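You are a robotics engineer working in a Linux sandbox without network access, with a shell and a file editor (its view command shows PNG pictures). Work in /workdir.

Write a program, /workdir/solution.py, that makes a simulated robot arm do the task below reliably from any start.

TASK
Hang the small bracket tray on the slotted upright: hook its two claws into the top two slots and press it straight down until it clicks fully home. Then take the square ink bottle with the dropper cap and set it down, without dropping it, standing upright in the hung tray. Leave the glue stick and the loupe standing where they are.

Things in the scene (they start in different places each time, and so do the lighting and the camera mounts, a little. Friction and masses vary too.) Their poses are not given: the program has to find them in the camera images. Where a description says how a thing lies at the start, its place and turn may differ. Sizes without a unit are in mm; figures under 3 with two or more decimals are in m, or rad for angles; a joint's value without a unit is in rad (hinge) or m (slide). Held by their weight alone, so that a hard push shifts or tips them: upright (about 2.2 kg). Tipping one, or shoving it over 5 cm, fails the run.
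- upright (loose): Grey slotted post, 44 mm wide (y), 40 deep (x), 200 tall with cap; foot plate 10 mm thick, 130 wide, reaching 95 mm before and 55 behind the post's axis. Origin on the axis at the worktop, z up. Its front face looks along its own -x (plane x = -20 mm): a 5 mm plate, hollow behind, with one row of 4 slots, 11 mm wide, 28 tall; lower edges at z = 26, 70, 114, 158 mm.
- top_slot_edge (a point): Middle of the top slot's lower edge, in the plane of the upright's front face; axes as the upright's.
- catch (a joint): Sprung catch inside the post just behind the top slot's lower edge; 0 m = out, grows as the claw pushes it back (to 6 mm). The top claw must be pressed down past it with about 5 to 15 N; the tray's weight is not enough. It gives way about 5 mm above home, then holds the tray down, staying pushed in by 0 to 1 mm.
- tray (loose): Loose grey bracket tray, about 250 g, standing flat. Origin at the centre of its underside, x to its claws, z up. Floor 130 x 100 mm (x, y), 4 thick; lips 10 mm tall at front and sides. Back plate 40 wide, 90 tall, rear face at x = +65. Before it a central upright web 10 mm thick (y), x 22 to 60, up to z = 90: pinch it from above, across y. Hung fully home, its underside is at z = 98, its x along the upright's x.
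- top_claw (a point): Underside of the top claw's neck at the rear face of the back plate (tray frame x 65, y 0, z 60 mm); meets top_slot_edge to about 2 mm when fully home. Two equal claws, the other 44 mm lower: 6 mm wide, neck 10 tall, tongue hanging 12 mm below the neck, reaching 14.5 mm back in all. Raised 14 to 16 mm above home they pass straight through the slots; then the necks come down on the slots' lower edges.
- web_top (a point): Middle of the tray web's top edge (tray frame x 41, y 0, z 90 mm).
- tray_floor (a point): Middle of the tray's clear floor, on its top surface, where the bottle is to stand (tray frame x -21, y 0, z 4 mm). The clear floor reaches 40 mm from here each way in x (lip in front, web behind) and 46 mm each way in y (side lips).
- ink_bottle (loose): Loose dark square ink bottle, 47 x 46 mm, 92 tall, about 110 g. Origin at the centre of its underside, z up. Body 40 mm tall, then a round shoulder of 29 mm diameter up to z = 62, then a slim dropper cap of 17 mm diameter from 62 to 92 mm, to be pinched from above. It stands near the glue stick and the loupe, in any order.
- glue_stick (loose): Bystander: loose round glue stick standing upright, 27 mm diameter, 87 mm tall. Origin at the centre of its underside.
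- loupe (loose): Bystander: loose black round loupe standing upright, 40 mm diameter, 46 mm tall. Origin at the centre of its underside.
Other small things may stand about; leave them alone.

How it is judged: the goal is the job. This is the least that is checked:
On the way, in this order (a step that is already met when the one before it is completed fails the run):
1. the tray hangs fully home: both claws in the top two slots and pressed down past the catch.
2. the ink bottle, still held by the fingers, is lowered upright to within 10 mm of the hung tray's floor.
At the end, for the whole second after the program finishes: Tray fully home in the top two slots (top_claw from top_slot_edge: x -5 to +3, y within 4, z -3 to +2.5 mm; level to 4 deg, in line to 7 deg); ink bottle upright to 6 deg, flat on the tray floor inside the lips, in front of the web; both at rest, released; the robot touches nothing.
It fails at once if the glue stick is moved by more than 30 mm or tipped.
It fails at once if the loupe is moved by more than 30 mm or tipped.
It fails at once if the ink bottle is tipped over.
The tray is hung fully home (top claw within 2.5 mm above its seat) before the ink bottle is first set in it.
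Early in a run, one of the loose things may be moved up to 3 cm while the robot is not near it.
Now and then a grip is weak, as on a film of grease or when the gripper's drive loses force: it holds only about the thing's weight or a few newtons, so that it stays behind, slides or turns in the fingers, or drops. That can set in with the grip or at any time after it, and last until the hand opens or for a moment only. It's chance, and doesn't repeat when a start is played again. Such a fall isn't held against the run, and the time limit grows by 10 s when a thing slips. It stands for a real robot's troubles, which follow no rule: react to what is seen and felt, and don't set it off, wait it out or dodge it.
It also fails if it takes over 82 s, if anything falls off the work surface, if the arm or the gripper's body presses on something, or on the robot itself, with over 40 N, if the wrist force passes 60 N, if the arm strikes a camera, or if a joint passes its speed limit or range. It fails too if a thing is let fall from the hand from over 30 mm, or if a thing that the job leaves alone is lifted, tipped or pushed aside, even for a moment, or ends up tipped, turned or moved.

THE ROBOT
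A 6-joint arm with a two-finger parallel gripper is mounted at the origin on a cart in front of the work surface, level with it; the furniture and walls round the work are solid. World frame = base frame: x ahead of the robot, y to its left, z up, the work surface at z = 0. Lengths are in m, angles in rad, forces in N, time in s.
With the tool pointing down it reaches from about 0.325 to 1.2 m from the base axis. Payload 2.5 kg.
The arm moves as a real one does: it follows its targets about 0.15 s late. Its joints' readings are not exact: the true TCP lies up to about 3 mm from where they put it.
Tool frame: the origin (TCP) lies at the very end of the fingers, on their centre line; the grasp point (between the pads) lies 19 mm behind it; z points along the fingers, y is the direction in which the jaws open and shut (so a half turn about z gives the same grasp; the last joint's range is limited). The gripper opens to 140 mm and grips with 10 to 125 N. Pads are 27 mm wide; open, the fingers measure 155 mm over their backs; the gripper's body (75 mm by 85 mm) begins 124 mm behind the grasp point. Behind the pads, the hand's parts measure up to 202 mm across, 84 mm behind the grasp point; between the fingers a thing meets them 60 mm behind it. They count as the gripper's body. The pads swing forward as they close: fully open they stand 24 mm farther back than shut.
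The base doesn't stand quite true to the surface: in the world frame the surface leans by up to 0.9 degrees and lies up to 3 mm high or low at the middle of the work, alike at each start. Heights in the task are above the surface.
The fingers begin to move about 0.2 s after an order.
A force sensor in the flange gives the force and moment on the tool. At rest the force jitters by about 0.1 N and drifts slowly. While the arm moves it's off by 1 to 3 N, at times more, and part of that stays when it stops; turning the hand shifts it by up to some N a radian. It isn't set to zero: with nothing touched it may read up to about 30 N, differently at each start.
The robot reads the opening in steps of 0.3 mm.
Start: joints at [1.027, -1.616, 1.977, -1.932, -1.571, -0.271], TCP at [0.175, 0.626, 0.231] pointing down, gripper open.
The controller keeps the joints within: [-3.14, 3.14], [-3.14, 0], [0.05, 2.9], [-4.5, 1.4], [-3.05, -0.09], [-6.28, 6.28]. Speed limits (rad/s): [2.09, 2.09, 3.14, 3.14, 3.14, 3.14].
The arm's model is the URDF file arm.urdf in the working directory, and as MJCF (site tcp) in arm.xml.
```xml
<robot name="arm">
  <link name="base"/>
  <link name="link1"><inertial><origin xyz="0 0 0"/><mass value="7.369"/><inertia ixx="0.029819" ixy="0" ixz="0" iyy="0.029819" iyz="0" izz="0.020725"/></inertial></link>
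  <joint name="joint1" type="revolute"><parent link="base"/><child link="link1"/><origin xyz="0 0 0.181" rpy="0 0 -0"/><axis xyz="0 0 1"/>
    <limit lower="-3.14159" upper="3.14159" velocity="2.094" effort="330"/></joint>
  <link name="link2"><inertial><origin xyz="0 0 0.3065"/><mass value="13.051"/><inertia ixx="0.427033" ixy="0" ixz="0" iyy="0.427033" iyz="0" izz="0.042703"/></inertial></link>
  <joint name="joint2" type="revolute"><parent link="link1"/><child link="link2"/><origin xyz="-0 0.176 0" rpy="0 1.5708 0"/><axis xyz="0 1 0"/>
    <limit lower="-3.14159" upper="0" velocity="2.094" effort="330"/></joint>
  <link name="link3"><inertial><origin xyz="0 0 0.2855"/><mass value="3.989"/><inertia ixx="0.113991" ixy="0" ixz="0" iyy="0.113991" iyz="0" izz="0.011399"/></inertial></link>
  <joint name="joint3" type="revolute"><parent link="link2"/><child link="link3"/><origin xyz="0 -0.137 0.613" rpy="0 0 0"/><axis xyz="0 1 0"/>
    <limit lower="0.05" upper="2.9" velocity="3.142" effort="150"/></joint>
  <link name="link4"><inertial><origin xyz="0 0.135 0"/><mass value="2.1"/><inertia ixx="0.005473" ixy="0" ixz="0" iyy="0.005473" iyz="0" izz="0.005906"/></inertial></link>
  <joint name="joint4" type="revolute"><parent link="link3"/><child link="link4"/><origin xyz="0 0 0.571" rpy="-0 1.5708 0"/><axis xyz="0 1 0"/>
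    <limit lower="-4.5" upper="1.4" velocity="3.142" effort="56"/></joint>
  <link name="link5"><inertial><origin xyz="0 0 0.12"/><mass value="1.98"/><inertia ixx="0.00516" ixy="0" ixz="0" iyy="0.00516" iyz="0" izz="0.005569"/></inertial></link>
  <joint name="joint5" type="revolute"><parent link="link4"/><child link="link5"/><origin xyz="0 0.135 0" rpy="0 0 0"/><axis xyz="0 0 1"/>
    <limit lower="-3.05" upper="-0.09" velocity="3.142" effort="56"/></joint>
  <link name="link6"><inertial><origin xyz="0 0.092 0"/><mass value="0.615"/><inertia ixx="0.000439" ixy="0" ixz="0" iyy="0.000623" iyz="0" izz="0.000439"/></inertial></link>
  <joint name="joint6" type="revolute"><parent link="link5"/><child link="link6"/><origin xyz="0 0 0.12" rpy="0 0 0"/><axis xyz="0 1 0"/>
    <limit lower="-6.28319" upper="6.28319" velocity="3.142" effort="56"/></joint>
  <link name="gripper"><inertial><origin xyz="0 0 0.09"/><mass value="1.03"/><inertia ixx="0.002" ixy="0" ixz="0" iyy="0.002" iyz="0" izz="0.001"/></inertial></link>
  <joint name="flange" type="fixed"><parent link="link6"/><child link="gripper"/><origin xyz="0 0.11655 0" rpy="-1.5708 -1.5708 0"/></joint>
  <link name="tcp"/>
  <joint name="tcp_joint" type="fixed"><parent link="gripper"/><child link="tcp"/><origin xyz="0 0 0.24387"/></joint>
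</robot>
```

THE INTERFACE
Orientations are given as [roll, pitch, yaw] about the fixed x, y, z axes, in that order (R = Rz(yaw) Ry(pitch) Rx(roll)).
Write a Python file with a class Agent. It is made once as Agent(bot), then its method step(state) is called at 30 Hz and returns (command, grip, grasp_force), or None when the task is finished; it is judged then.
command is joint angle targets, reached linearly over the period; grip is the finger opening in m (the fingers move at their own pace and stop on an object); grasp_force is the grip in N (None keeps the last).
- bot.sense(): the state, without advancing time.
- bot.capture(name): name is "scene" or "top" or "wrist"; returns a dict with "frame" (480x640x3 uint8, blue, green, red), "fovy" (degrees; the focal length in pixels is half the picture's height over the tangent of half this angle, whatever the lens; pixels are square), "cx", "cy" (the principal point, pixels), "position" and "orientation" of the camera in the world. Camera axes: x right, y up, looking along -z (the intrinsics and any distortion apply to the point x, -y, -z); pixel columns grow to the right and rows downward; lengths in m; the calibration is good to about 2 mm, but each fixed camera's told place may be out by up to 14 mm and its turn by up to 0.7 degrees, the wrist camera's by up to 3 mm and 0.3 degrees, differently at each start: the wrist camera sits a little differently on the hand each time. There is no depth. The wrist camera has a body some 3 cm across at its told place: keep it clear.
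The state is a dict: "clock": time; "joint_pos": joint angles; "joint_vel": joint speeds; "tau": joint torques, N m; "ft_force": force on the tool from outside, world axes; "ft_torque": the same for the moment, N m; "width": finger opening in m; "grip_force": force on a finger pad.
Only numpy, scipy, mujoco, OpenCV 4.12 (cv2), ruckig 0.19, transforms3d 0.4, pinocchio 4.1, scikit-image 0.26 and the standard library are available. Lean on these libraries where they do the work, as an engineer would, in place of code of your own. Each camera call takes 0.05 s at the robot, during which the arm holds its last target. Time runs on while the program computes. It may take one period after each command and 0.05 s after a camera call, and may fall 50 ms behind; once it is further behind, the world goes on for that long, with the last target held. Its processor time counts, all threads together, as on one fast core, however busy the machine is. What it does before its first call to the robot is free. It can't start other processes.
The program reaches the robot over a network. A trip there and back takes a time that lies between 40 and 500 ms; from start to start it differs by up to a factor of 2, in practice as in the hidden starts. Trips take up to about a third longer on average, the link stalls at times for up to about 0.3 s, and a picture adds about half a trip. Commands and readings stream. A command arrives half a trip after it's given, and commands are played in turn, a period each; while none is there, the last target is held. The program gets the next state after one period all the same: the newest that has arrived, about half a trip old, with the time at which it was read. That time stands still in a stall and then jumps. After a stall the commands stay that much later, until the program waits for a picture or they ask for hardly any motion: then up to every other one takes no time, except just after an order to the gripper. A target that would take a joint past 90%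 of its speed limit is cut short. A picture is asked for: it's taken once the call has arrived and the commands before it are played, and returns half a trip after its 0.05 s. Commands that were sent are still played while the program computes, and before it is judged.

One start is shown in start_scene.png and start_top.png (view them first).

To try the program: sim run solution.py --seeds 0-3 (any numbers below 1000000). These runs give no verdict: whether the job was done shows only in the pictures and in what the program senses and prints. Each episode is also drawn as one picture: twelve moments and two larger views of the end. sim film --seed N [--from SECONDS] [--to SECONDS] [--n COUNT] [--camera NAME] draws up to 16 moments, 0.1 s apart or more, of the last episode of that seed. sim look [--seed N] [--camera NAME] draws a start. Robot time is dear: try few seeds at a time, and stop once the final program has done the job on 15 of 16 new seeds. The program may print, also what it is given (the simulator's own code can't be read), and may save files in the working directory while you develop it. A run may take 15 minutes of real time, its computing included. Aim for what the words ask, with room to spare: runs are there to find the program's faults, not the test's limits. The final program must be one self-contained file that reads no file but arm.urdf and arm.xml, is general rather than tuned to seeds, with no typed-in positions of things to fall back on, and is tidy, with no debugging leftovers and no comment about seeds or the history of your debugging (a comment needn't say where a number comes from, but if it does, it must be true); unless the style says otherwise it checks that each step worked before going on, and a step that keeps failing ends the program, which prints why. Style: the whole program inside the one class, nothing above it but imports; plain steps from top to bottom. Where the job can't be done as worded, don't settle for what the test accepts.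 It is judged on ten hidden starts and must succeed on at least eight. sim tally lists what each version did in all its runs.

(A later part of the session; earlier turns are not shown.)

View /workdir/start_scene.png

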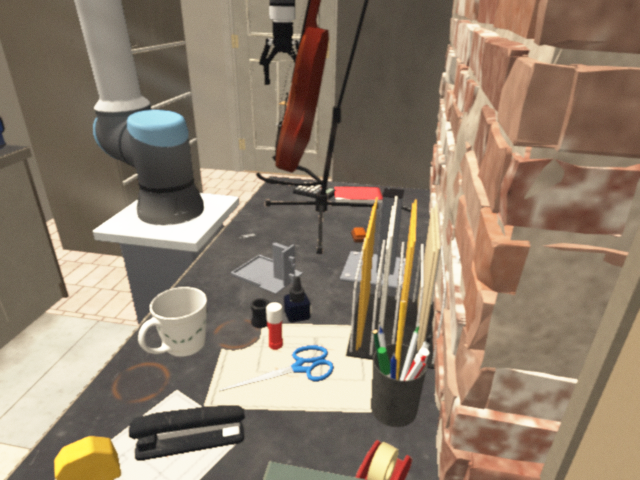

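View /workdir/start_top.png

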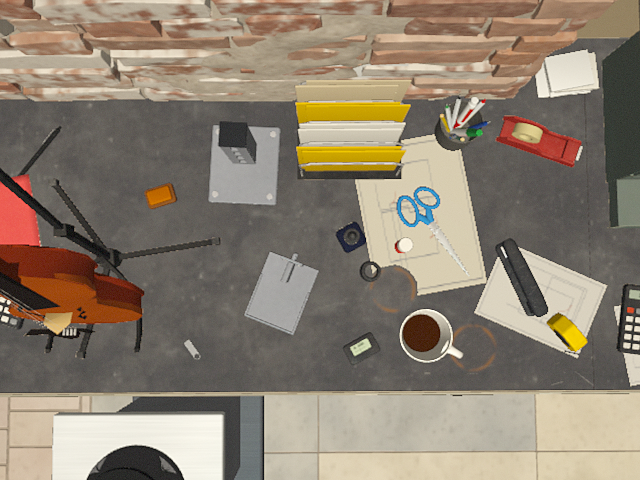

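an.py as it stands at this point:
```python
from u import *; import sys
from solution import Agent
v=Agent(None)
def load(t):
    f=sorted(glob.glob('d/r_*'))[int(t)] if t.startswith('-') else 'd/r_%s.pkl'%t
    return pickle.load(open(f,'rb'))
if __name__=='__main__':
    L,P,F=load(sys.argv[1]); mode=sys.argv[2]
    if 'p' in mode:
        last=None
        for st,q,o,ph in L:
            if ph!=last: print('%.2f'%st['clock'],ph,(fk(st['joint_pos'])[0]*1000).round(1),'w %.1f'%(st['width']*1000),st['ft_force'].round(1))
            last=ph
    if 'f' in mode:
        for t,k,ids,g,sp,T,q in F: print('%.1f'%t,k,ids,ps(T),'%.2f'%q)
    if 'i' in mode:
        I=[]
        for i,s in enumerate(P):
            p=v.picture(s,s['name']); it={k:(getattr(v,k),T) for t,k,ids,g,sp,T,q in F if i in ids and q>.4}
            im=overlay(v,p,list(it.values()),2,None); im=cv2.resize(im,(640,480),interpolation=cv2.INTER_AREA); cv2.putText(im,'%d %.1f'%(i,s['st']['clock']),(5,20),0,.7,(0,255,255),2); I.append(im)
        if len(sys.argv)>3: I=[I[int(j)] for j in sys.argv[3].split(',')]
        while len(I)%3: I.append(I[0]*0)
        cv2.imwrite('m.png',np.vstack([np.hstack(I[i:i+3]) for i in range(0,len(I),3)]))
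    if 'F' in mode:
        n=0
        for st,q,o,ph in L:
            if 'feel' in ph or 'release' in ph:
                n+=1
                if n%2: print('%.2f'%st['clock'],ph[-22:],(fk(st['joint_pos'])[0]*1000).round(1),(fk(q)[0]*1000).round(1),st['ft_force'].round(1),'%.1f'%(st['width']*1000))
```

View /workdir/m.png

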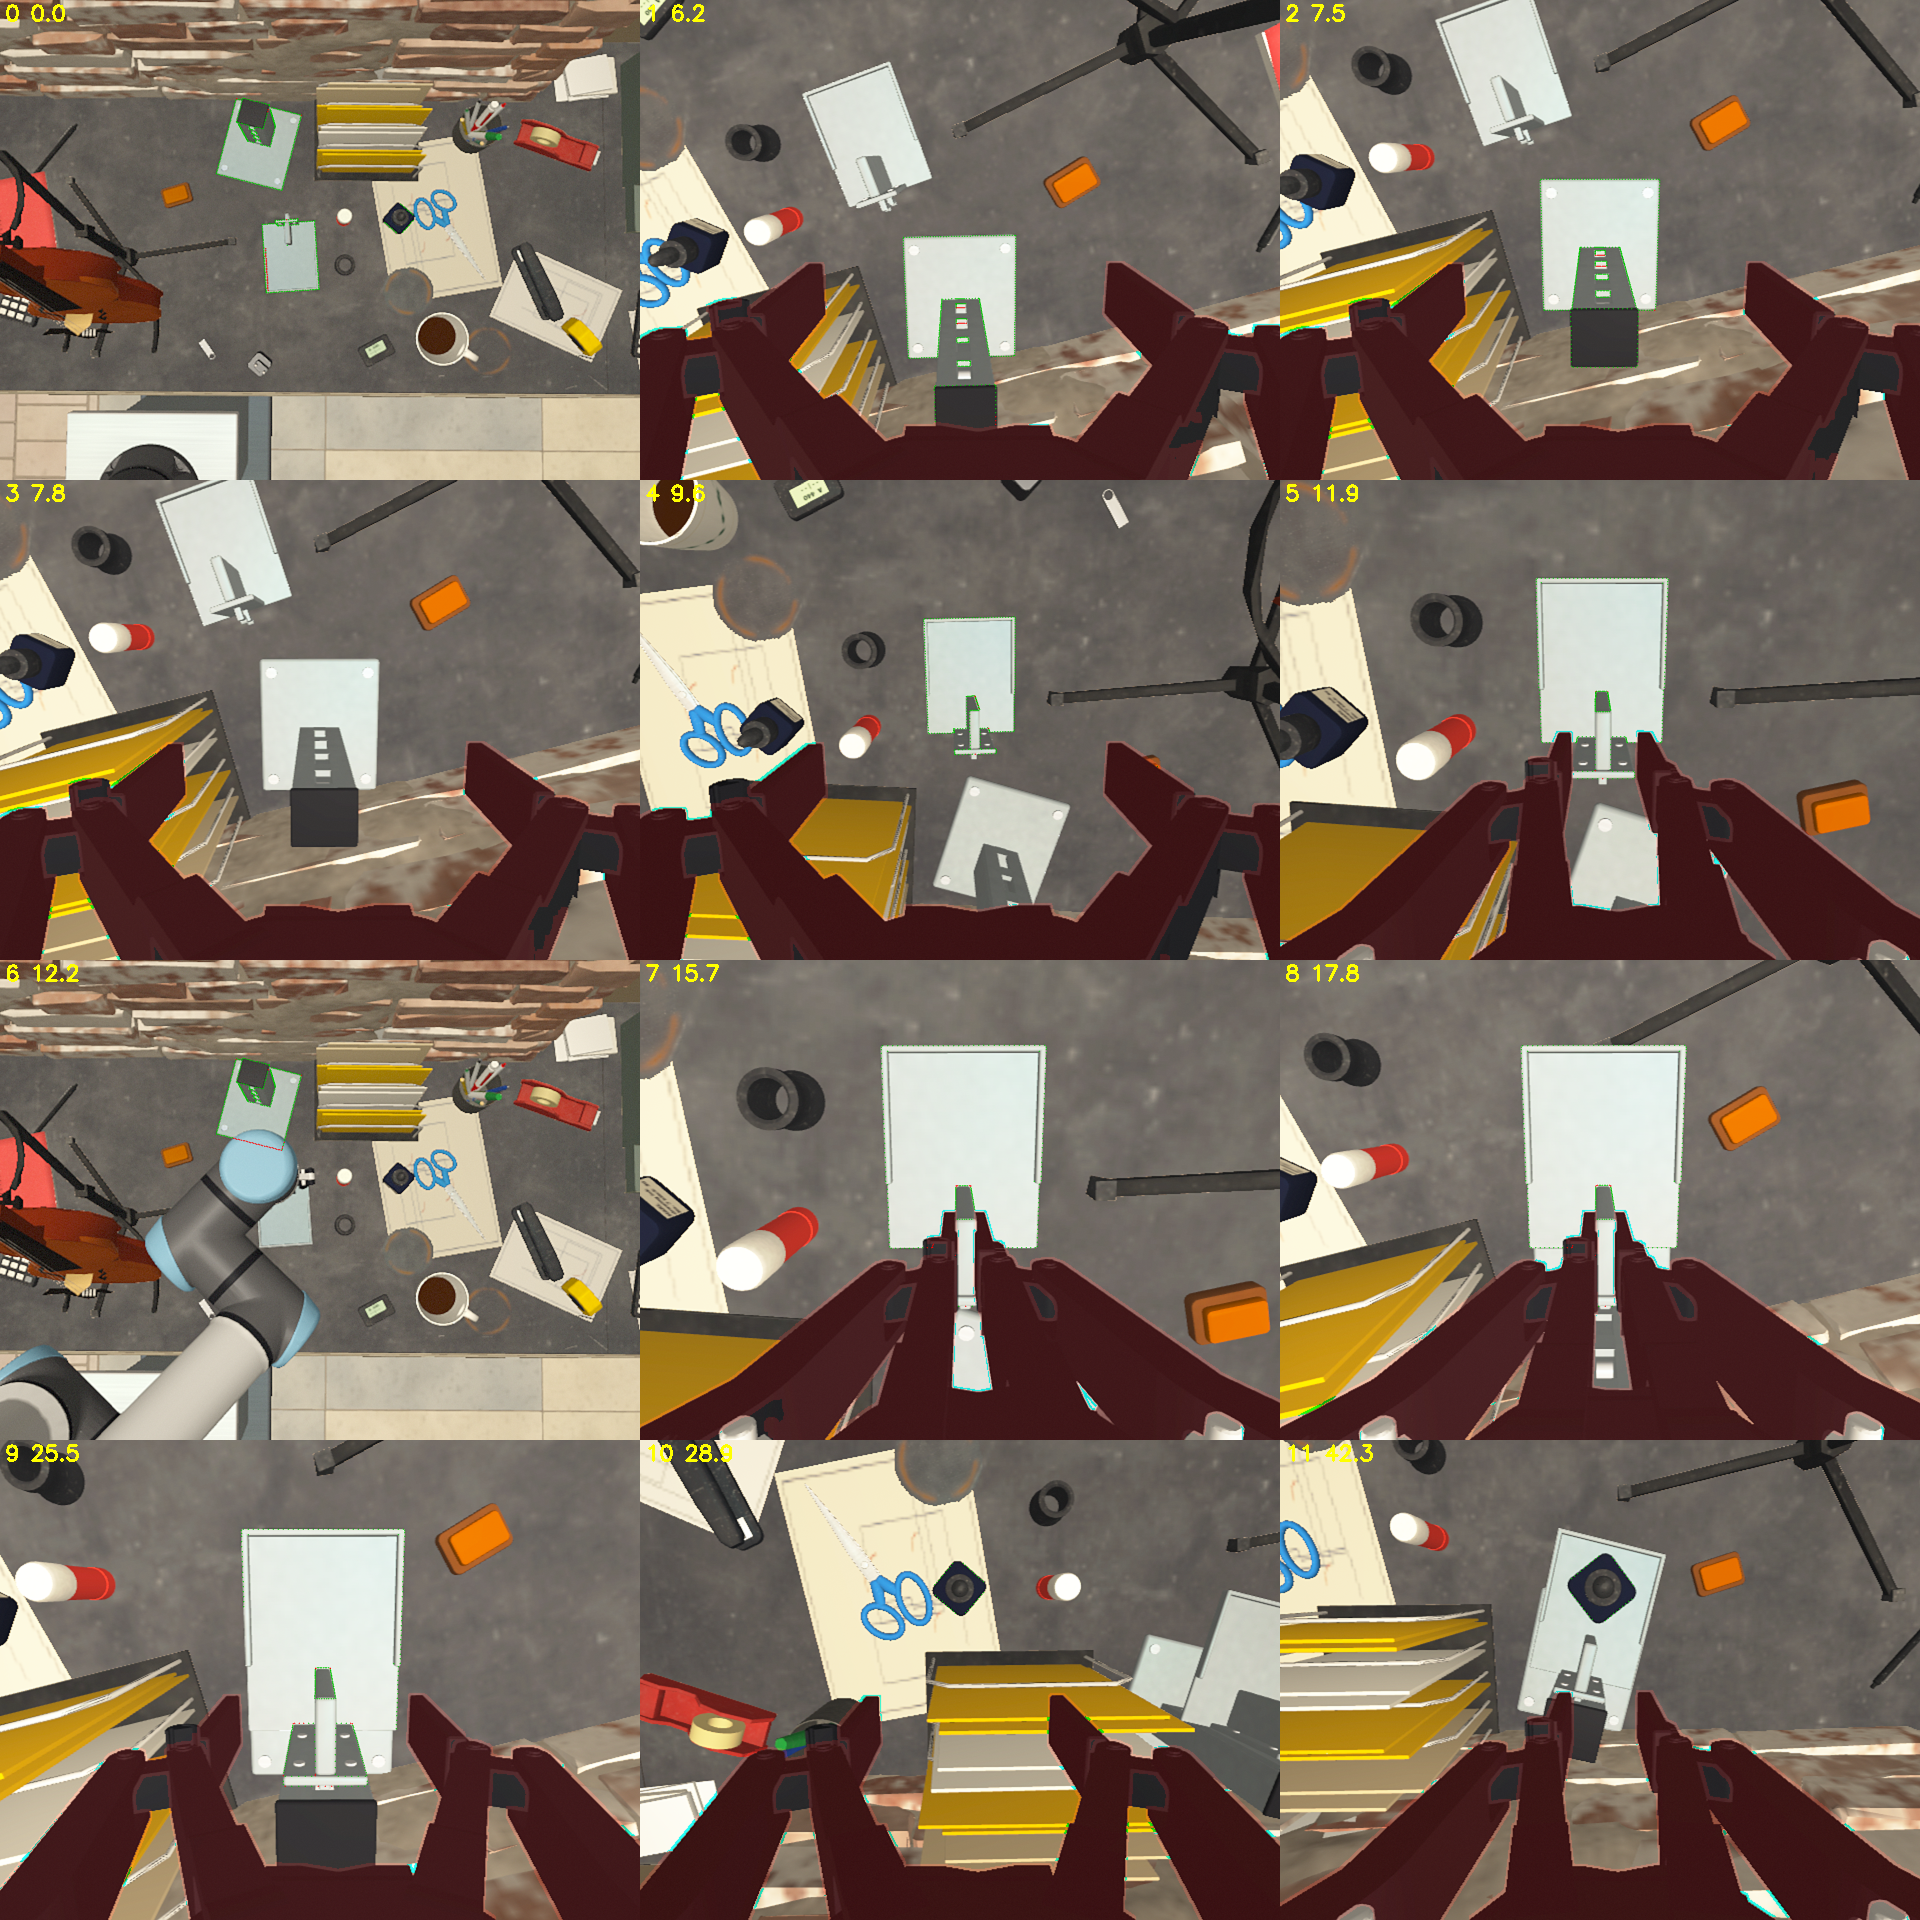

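```bash
cd /workdir; python3 an.py -1 F
```

View /workdir/pics/film_4_0.png

```text
19.26 /hook_tray/feel/settle [ 614.9 -181.4  160.8] [ 617.8 -182.1  161.1] [ -7.2   3.2 -23.5] 7.9
19.32 /hook_tray/feel/settle [ 616.2 -181.7  160.9] [ 617.8 -182.1  161.1] [ -7.3   3.1 -23.7] 7.9
19.38 /hook_tray/feel/settle [ 617.  -181.9  160.9] [ 617.8 -182.1  161.1] [ -7.6   3.1 -23.6] 7.9
19.46 /hook_tray/feel/settle [ 617.4 -182.   160.9] [ 617.8 -182.1  161.1] [ -7.3   3.1 -23.3] 7.9
19.52 ng_tray/hook_tray/feel [ 617.6 -182.   160.9] [ 618.2 -182.2  161.1] [ -7.1   3.2 -23.1] 7.9
19.59 ng_tray/hook_tray/feel [ 617.6 -182.   160.9] [ 619.  -182.4  161.1] [ -7.1   3.4 -23.4] 7.9
19.65 ng_tray/hook_tray/feel [ 617.7 -182.   160.9] [ 619.8 -182.6  161.1] [ -7.    3.3 -23.2] 7.9
19.73 ng_tray/hook_tray/feel [ 617.7 -182.   160.9] [ 620.6 -182.8  161.1] [ -7.1   3.4 -23.1] 7.9
19.79 ng_tray/hook_tray/feel [ 617.9 -182.1  160.9] [ 621.3 -183.   161.1] [ -7.4   3.5 -23.1] 7.9
19.85 ng_tray/hook_tray/feel [ 618.3 -182.2  160.8] [ 622.1 -183.2  161.1] [ -7.4   3.1 -23.5] 7.9
19.92 ng_tray/hook_tray/feel [ 619.  -182.3  160.9] [ 622.8 -183.3  161.1] [ -7.    3.  -23.1] 7.9
19.99 ng_tray/hook_tray/feel [ 619.8 -182.5  160.9] [ 623.6 -183.5  161.1] [ -6.8   3.3 -22.9] 7.9
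20.06 ng_tray/hook_tray/feel [ 620.6 -182.7  160.9] [ 624.4 -183.7  161.1] [ -6.8   3.4 -23.2] 7.9
20.12 ng_tray/hook_tray/feel [ 621.2 -182.9  160.9] [ 625.1 -183.9  161.1] [ -7.5   3.5 -23.1] 7.9
20.18 ng_tray/hook_tray/feel [ 622.  -183.1  160.9] [ 625.9 -184.   161.1] [ -7.1   3.2 -23.3] 7.9
20.26 ng_tray/hook_tray/feel [ 622.8 -183.3  160.9] [ 626.6 -184.2  161.1] [ -7.    3.2 -23.5] 7.9
20.32 ng_tray/hook_tray/feel [ 623.6 -183.5  160.9] [ 627.4 -184.4  161.1] [ -6.9   3.1 -23.3] 7.9
20.39 ng_tray/hook_tray/feel [ 624.4 -183.6  160.9] [ 628.2 -184.6  161.1] [ -7.    2.7 -22.9] 7.9
20.45 ng_tray/hook_tray/feel [ 625.  -183.8  160.9] [ 628.9 -184.8  161.1] [ -6.9   3.  -23.4] 7.9
20.52 ng_tray/hook_tray/feel [ 625.8 -184.   160.9] [ 629.6 -184.9  161.1] [ -7.1   2.9 -23.3] 7.9
20.58 ng_tray/hook_tray/feel [ 626.5 -184.1  160.9] [ 630.4 -185.1  161.1] [ -6.8   3.5 -23.2] 7.9
20.66 ng_tray/hook_tray/feel [ 627.4 -184.3  160.9] [ 631.2 -185.3  161.1] [ -6.7   3.2 -23.8] 7.9
20.73 ng_tray/hook_tray/feel [ 628.1 -184.5  160.9] [ 631.9 -185.5  161.1] [ -7.2   3.6 -23.4] 7.9
20.78 ng_tray/hook_tray/feel [ 628.8 -184.7  160.9] [ 632.7 -185.7  161.1] [ -7.6   3.2 -23.2] 7.9
20.85 ng_tray/hook_tray/feel [ 629.6 -184.8  160.9] [ 633.4 -185.8  161.1] [ -7.4   2.8 -22.7] 7.9
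20.93 ng_tray/hook_tray/feel [ 630.4 -185.1  160.9] [ 634.2 -186.   161.1] [ -7.8   3.2 -24. ] 7.9
20.98 ng_tray/hook_tray/feel [ 631.1 -185.2  160.9] [ 634.9 -186.2  161.1] [ -7.5   2.9 -22.9] 7.9
21.06 ng_tray/hook_tray/feel [ 631.9 -185.4  160.9] [ 635.7 -186.4  161.1] [ -7.5   2.8 -23.3] 7.9
21.12 ng_tray/hook_tray/feel [ 632.6 -185.6  160.9] [ 636.5 -186.6  161.1] [ -7.4   3.2 -23.2] 7.9
21.19 ng_tray/hook_tray/feel [ 633.4 -185.8  160.9] [ 637.3 -186.7  161.2] [ -7.    3.1 -22.8] 7.9
21.26 ng_tray/hook_tray/feel [ 634.2 -186.   160.9] [ 637.3 -186.8  161.2] [ -7.    3.1 -22.9] 7.9
21.32 ng_tray/hook_tray/feel [ 634.8 -186.1  160.9] [ 637.3 -186.8  161.2] [ -7.8   4.  -23.7] 7.9
21.39 press_home/feel/settle [ 635.5 -186.3  160.8] [ 635.5 -186.3  161.1] [-12.1   4.4 -22. ] 7.9
21.46 press_home/feel/settle [ 636.  -186.3  160.7] [ 635.5 -186.3  161.1] [-12.1   5.2 -22.7] 7.9
21.52 press_home/feel/settle [ 636.4 -186.4  160.7] [ 635.5 -186.3  161.1] [-11.9   4.6 -22.2] 7.9
21.59 press_home/feel/settle [ 636.6 -186.5  160.6] [ 635.5 -186.3  161.1] [-11.    4.3 -22.9] 7.9
21.66 press_home/feel/settle [ 636.3 -186.5  160.8] [ 635.5 -186.3  161.1] [ -7.1   3.7 -23.9] 7.9
21.73 press_home/feel/settle [ 635.8 -186.4  160.9] [ 635.5 -186.3  161.1] [ -7.    3.3 -23.3] 7.9
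21.78 g_tray/press_home/feel [ 635.6 -186.3  160.9] [ 635.5 -186.3  160.6] [ -6.6   3.6 -23.3] 7.9
21.85 g_tray/press_home/feel [ 635.4 -186.2  160.9] [ 635.5 -186.3  160.1] [ -6.6   3.5 -23.2] 7.9
21.92 g_tray/press_home/feel [ 635.4 -186.2  160.9] [ 635.5 -186.3  159.5] [ -6.9   3.5 -22.9] 7.9
21.99 g_tray/press_home/feel [ 635.4 -186.2  160.9] [ 635.5 -186.3  159. ] [ -6.7   3.3 -23.1] 7.9
22.06 g_tray/press_home/feel [ 635.4 -186.2  160.6] [ 635.5 -186.3  158.6] [ -6.9   3.5 -22.9] 7.9
22.12 g_tray/press_home/feel [ 635.3 -186.2  160.3] [ 635.5 -186.3  158.3] [ -6.7   3.1 -23.2] 7.9
22.19 g_tray/press_home/feel [ 635.4 -186.2  159.8] [ 635.5 -186.3  157.8] [ -6.6   3.4 -23.4] 7.9
22.26 g_tray/press_home/feel [ 635.3 -186.2  159.2] [ 635.5 -186.3  157.3] [ -7.1   3.3 -23.3] 7.9
22.32 g_tray/press_home/feel [ 635.3 -186.2  158.7] [ 635.5 -186.3  156.8] [ -6.9   3.3 -23.3] 7.9
22.39 g_tray/press_home/feel [ 635.3 -186.2  158.3] [ 635.5 -186.3  156.3] [ -7.    3.2 -23.2] 7.9
22.45 g_tray/press_home/feel [ 635.4 -186.2  158. ] [ 635.5 -186.3  156. ] [ -7.1   3.6 -21. ] 7.9
22.52 g_tray/press_home/feel [ 635.5 -186.3  157.7] [ 635.5 -186.3  155.7] [ -5.2   3.5 -22.6] 7.9
22.59 g_tray/press_home/feel [ 635.6 -186.3  157.2] [ 635.5 -186.3  155.2] [ -4.8   2.5 -22.3] 7.9
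22.65 g_tray/press_home/feel [ 635.6 -186.3  156.8] [ 635.5 -186.3  154.8] [ -4.7   2.2 -22.7] 7.9
22.73 g_tray/press_home/feel [ 635.6 -186.4  156.4] [ 635.5 -186.3  154.4] [ -4.4   2.1 -23.2] 7.9
22.79 g_tray/press_home/feel [ 635.7 -186.4  156. ] [ 635.5 -186.3  154. ] [ -4.    2.6 -22.8] 7.9
22.86 g_tray/press_home/feel [ 635.7 -186.4  155.6] [ 635.5 -186.3  153.6] [ -4.1   3.  -22.2] 7.9
22.92 g_tray/press_home/feel [ 635.7 -186.4  155.2] [ 635.5 -186.3  153.2] [ -5.9   3.2 -19.9] 7.9
22.99 g_tray/press_home/feel [ 635.7 -186.4  154.9] [ 635.5 -186.3  152.9] [ -7.9   3.5 -17.3] 7.9
23.06 g_tray/press_home/feel [ 635.7 -186.4  154.5] [ 635.5 -186.3  152.5] [ -8.    2.7 -17.5] 7.9
23.12 g_tray/press_home/feel [ 635.7 -186.4  154.2] [ 635.5 -186.3  152.2] [ -7.7   2.8 -17.6] 7.9
23.19 g_tray/press_home/feel [ 635.7 -186.4  153.8] [ 635.5 -186.3  151.8] [ -7.7   3.1 -18.5] 7.9
23.26 g_tray/press_home/feel [ 635.7 -186.5  153.4] [ 635.5 -186.3  151.4] [ -7.2   3.2 -18.7] 7.9
23.32 g_tray/press_home/feel [ 635.7 -186.4  153.1] [ 635.5 -186.3  151.1] [ -7.    3.2 -19.2] 7.9
23.38 g_tray/press_home/feel [ 635.7 -186.4  152.7] [ 635.5 -186.3  150.7] [ -6.6   3.  -19.5] 7.9
23.45 g_tray/press_home/feel [ 635.7 -186.4  152.3] [ 635.5 -186.3  150.3] [ -6.6   3.1 -19.5] 7.9
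23.52 g_tray/press_home/feel [ 635.7 -186.4  151.9] [ 635.5 -186.3  149.9] [ -6.1   3.1 -19.6] 7.9
23.59 g_tray/press_home/feel [ 635.7 -186.4  151.6] [ 635.5 -186.3  149.6] [ -5.1   2.4 -19.9] 7.9
23.66 g_tray/press_home/feel [ 635.7 -186.4  151.2] [ 635.5 -186.3  149.2] [ -5.7   2.3 -20.4] 7.9
23.72 g_tray/press_home/feel [ 635.7 -186.4  150.9] [ 635.5 -186.3  148.9] [ -5.7   2.4 -20.4] 7.9
23.78 g_tray/press_home/feel [ 635.7 -186.4  150.5] [ 635.5 -186.3  148.5] [ -4.9   2.4 -20.6] 7.9
23.85 g_tray/press_home/feel [ 635.7 -186.4  150.1] [ 635.5 -186.3  148.1] [ -4.7   2.5 -21.4] 7.9
23.92 g_tray/press_home/feel [ 635.7 -186.4  149.7] [ 635.5 -186.3  147.7] [ -4.7   2.3 -21.6] 7.9
23.99 g_tray/press_home/feel [ 635.7 -186.4  149.3] [ 635.5 -186.3  147.3] [ -4.5   2.4 -22.1] 7.9
24.06 g_tray/press_home/feel [ 635.8 -186.4  148.9] [ 635.5 -186.3  146.9] [ -4.1   2.2 -22.7] 7.9
24.12 g_tray/press_home/feel [ 635.8 -186.4  148.6] [ 635.5 -186.3  146.6] [ -3.7   2.5 -22.2] 7.9
24.19 g_tray/press_home/feel [ 635.7 -186.4  148.1] [ 635.5 -186.3  146.1] [ -3.5   2.  -22.5] 7.9
24.26 g_tray/press_home/feel [ 635.7 -186.4  147.7] [ 635.5 -186.3  145.7] [ -2.8   2.  -23. ] 7.9
24.32 g_tray/press_home/feel [ 635.8 -186.4  147.4] [ 635.5 -186.3  145.4] [ -3.1   1.9 -22.9] 7.9
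24.38 g_tray/press_home/feel [ 635.8 -186.4  147. ] [ 635.5 -186.3  145. ] [ -2.9   1.4 -23. ] 7.9
24.46 g_tray/press_home/feel [ 635.8 -186.4  146.6] [ 635.5 -186.3  144.6] [ -3.    1.4 -23.5] 7.9
24.52 g_tray/press_home/feel [ 635.8 -186.4  146.2] [ 635.5 -186.3  144.2] [ -2.9   1.8 -23.5] 7.9
24.59 g_tray/press_home/feel [ 635.8 -186.4  146. ] [ 635.5 -186.3  144. ] [ -8.    4.8 -13.6] 7.9
24.66 g_tray/press_home/feel [ 635.8 -186.5  145.8] [ 635.5 -186.3  143.8] [-12.    6.6  -8.4] 7.9
24.73 g_tray/press_home/feel [ 635.9 -186.5  145.7] [ 635.5 -186.3  143.7] [-16.4   7.8  -2.6] 7.9
24.78 g_tray/press_home/feel [ 635.9 -186.6  145.6] [ 635.5 -186.3  143.6] [-17.4   8.1   0.3] 7.9
24.85 lease/wait_for_fingers [ 636.  -186.7  145.5] [ 635.5 -186.3  145.5] [-17.7   8.    2.7] 7.9
24.92 lease/wait_for_fingers [ 636.2 -186.7  145.5] [ 635.5 -186.3  145.5] [-18.    8.1   4.2] 7.9
24.99 lease/wait_for_fingers [ 636.2 -186.8  145.4] [ 635.5 -186.3  145.5] [-19.    8.3   5.9] 7.9
25.06 lease/wait_for_fingers [ 636.2 -186.8  145.5] [ 635.5 -186.3  145.5] [-13.    5.7  -4.3] 7.9
25.12 lease/wait_for_fingers [ 636.1 -186.7  145.8] [ 635.5 -186.3  145.5] [ -9.4   3.5 -12.9] 7.9
25.19 lease/wait_for_fingers [ 635.9 -186.6  145.9] [ 635.5 -186.3  145.5] [ -4.7   2.3 -22. ] 10.0
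25.25 lease/wait_for_fingers [ 635.6 -186.4  145.6] [ 635.5 -186.3  145.5] [ -7.    2.6 -21. ] 24.0
25.32 lease/wait_for_fingers [ 635.5 -186.3  145.5] [ 635.5 -186.3  145.5] [ -7.1   3.1 -20.8] 40.4
25.39 lease/wait_for_fingers [ 635.5 -186.3  145.5] [ 635.5 -186.3  145.5] [ -7.1   3.  -20.7] 59.3
25.45 lease/wait_for_fingers [ 635.5 -186.3  145.5] [ 635.5 -186.3  145.5] [ -7.1   3.1 -20.5] 73.9
36.21 and_bottle/feel/settle [ 551.  -166.4  196.1] [ 577.2 -172.5  196.6] [ -7.8   2.3 -22.5] 15.5
36.27 and_bottle/feel/settle [ 560.6 -168.6  196.3] [ 577.2 -172.5  196.6] [ -6.4   3.5 -21.6] 15.5
36.34 and_bottle/feel/settle [ 568.4 -170.5  196.5] [ 577.2 -172.5  196.6] [ -6.4   2.  -22. ] 15.5
36.41 and_bottle/feel/settle [ 573.3 -171.6  196.5] [ 577.2 -172.5  196.6] [ -6.5   3.6 -22.8] 15.5
36.47 and_bottle/feel/settle [ 575.4 -172.1  196.5] [ 577.2 -172.5  196.6] [ -6.5   3.4 -21.9] 15.5
36.54 and_bottle/feel/settle [ 576.5 -172.3  196.5] [ 577.2 -172.5  196.6] [ -7.    3.2 -22. ] 15.5
36.60 stand_bottle/feel [ 576.9 -172.4  196.5] [ 577.2 -172.5  196.1] [ -7.    3.4 -21.7] 15.5
36.67 stand_bottle/feel [ 577.  -172.4  196.5] [ 577.2 -172.5  195.1] [ -7.2   3.2 -21.6] 15.5
36.74 stand_bottle/feel [ 577.1 -172.4  196.6] [ 577.2 -172.5  194.1] [ -7.7   3.4 -22. ] 15.5
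36.81 stand_bottle/feel [ 577.1 -172.4  196.5] [ 577.2 -172.5  193.1] [ -7.5   3.  -21.9] 15.5
36.87 stand_bottle/feel [ 577.1 -172.4  196.4] [ 577.2 -172.5  192.4] [ -7.6   3.1 -21.7] 15.5
36.94 stand_bottle/feel [ 577.1 -172.5  195.9] [ 577.2 -172.5  191.9] [ -6.8   3.5 -21.7] 15.5
37.01 stand_bottle/feel [ 577.1 -172.5  195. ] [ 577.2 -172.5  191. ] [ -6.8   3.2 -22.2] 15.5
37.08 stand_bottle/feel [ 577.1 -172.5  194.1] [ 577.2 -172.5  190.1] [ -7.1   2.9 -21.7] 15.5
37.14 stand_bottle/feel [ 577.1 -172.5  193.2] [ 577.2 -172.5  189.2] [ -7.    2.8 -21.1] 15.5
37.21 stand_bottle/feel [ 577.1 -172.4  192.5] [ 577.2 -172.5  188.5] [ -6.7   2.4 -21.6] 15.5
37.27 stand_bottle/feel [ 577.1 -172.4  191.7] [ 577.2 -172.5  187.7] [ -7.    2.3 -21.4] 15.5
37.34 stand_bottle/feel [ 577.1 -172.4  190.9] [ 577.2 -172.5  187. ] [ -6.7   2.7 -21.6] 15.5
37.40 stand_bottle/feel [ 577.1 -172.4  190.1] [ 577.2 -172.5  186.1] [ -6.5   3.  -21.4] 15.5
37.48 stand_bottle/feel [ 577.1 -172.5  189.2] [ 577.2 -172.5  185.2] [ -6.4   2.8 -21.7] 15.5
37.53 stand_bottle/feel [ 577.1 -172.4  188.6] [ 577.2 -172.5  184.6] [ -6.7   2.9 -21.5] 15.5
37.61 stand_bottle/feel [ 577.1 -172.5  187.8] [ 577.2 -172.5  183.8] [ -7.    2.5 -22. ] 15.5
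37.67 stand_bottle/feel [ 577.1 -172.4  187.1] [ 577.2 -172.5  183.1] [ -7.1   2.7 -21.3] 15.5
37.73 stand_bottle/feel [ 577.1 -172.4  186.2] [ 577.2 -172.5  182.2] [ -7.3   2.8 -21.1] 15.5
37.80 stand_bottle/feel [ 577.1 -172.4  185.4] [ 577.2 -172.5  181.4] [ -7.2   3.3 -21.6] 15.5
37.88 stand_bottle/feel [ 577.1 -172.4  184.5] [ 577.2 -172.5  180.5] [ -6.9   2.9 -21.5] 15.5
37.93 stand_bottle/feel [ 577.1 -172.4  183.8] [ 577.2 -172.5  179.8] [ -7.2   3.2 -21.7] 15.5
38.01 stand_bottle/feel [ 577.1 -172.4  182.9] [ 577.2 -172.5  179. ] [ -7.    3.4 -21.6] 15.5
38.07 stand_bottle/feel [ 577.1 -172.4  182.2] [ 577.2 -172.5  178.2] [ -7.4   3.5 -21.9] 15.5
38.13 stand_bottle/feel [ 577.1 -172.4  181.4] [ 577.2 -172.5  177.4] [ -7.2   2.6 -22. ] 15.5
38.20 stand_bottle/feel [ 577.1 -172.4  180.6] [ 577.2 -172.5  176.6] [ -6.5   2.3 -21.1] 15.5
38.27 stand_bottle/feel [ 577.1 -172.4  179.9] [ 577.2 -172.5  175.9] [ -6.1   2.7 -22. ] 15.5
38.34 stand_bottle/feel [ 577.1 -172.4  179. ] [ 577.2 -172.5  175. ] [ -6.3   2.9 -21.3] 15.5
38.41 stand_bottle/feel [ 577.1 -172.4  178.2] [ 577.2 -172.5  174.2] [ -6.4   2.5 -21.4] 15.5
38.48 stand_bottle/feel [ 577.1 -172.4  177.4] [ 577.2 -172.5  173.4] [ -6.6   3.  -21.7] 15.5
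38.54 stand_bottle/feel [ 577.1 -172.4  176.6] [ 577.2 -172.5  172.6] [ -6.4   3.1 -21.8] 15.5
38.60 stand_bottle/feel [ 577.1 -172.5  175.9] [ 577.2 -172.5  171.9] [ -7.3   3.2 -22.1] 15.5
38.67 stand_bottle/feel [ 577.1 -172.4  175. ] [ 577.2 -172.5  171. ] [ -7.    3.9 -22. ] 15.5
38.73 stand_bottle/feel [ 577.1 -172.4  174.2] [ 577.2 -172.5  170.2] [ -6.7   3.5 -21.6] 15.5
38.81 stand_bottle/feel [ 577.1 -172.4  173.3] [ 577.2 -172.5  169.3] [ -6.9   2.9 -21.9] 15.5
38.88 stand_bottle/feel [ 577.1 -172.4  172.6] [ 577.2 -172.5  168.6] [ -6.8   3.1 -21.7] 15.5
38.94 stand_bottle/feel [ 577.1 -172.4  171.8] [ 577.2 -172.5  167.8] [ -6.1   3.9 -22.3] 15.5
39.01 stand_bottle/feel [ 577.1 -172.4  170.9] [ 577.2 -172.5  166.9] [ -6.8   3.2 -21.4] 15.5
39.07 stand_bottle/feel [ 577.1 -172.4  170.3] [ 577.2 -172.5  166.3] [ -7.2   3.6 -21.4] 15.5
39.14 stand_bottle/feel [ 577.1 -172.5  169.3] [ 577.2 -172.5  165.4] [ -7.1   4.  -21.5] 15.5
39.21 stand_bottle/feel [ 577.1 -172.4  168.6] [ 577.2 -172.5  164.6] [ -7.3   3.3 -21.6] 15.5
39.27 stand_bottle/feel [ 577.1 -172.4  167.8] [ 577.2 -172.5  163.8] [ -7.    3.  -21.7] 15.5
39.34 stand_bottle/feel [ 577.1 -172.4  167. ] [ 577.2 -172.5  163. ] [ -6.9   3.6 -21.7] 15.5
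39.41 stand_bottle/feel [ 577.1 -172.5  166.2] [ 577.2 -172.5  162.2] [ -6.6   3.1 -21.6] 15.5
39.48 stand_bottle/feel [ 577.1 -172.4  165.4] [ 577.2 -172.5  161.4] [ -7.3   3.4 -21.5] 15.5
39.54 stand_bottle/feel [ 577.1 -172.4  164.6] [ 577.2 -172.5  160.6] [ -6.9   3.  -21.5] 15.5
39.61 stand_bottle/feel [ 577.1 -172.5  163.8] [ 577.2 -172.5  159.8] [ -6.7   3.8 -21.2] 15.5
39.67 stand_bottle/feel [ 577.1 -172.4  163.1] [ 577.2 -172.5  159.1] [ -7.4   3.  -21.2] 15.5
39.74 stand_bottle/feel [ 577.1 -172.4  162.2] [ 577.2 -172.5  158.2] [ -6.6   3.1 -21.4] 15.5
39.81 stand_bottle/feel [ 577.1 -172.4  161.3] [ 577.2 -172.5  157.3] [ -7.1   2.9 -21.6] 15.5
39.87 stand_bottle/feel [ 577.1 -172.5  160.6] [ 577.2 -172.5  156.6] [ -7.1   3.3 -21.5] 15.5
39.93 stand_bottle/feel [ 577.1 -172.4  159.9] [ 577.2 -172.5  155.9] [ -6.7   3.3 -21.2] 15.5
40.01 stand_bottle/feel [ 577.2 -172.5  159. ] [ 577.2 -172.5  155.6] [ -8.1   3.5 -17.4] 15.5
40.07 lease/wait_for_fingers [ 577.4 -172.6  158.6] [ 577.2 -172.5  158.8] [ -9.8   4.2 -11.6] 15.5
40.14 lease/wait_for_fingers [ 577.7 -172.9  158.3] [ 577.2 -172.5  158.8] [-11.3   4.9  -3.3] 15.5
40.21 lease/wait_for_fingers [ 578.1 -173.1  158.1] [ 577.2 -172.5  158.8] [-12.7   5.9   3.4] 15.5
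40.27 lease/wait_for_fingers [ 578.3 -173.2  158. ] [ 577.2 -172.5  158.8] [-12.1   5.3   1.9] 15.5
40.34 lease/wait_for_fingers [ 578.  -173.   158.6] [ 577.2 -172.5  158.8] [ -5.9   2.7 -15.2] 15.5
40.41 lease/wait_for_fingers [ 577.7 -172.8  158.8] [ 577.2 -172.5  158.8] [ -6.7   3.2 -18.3] 15.5
40.47 lease/wait_for_fingers [ 577.4 -172.6  158.8] [ 577.2 -172.5  158.8] [ -6.8   3.9 -21. ] 27.4
```

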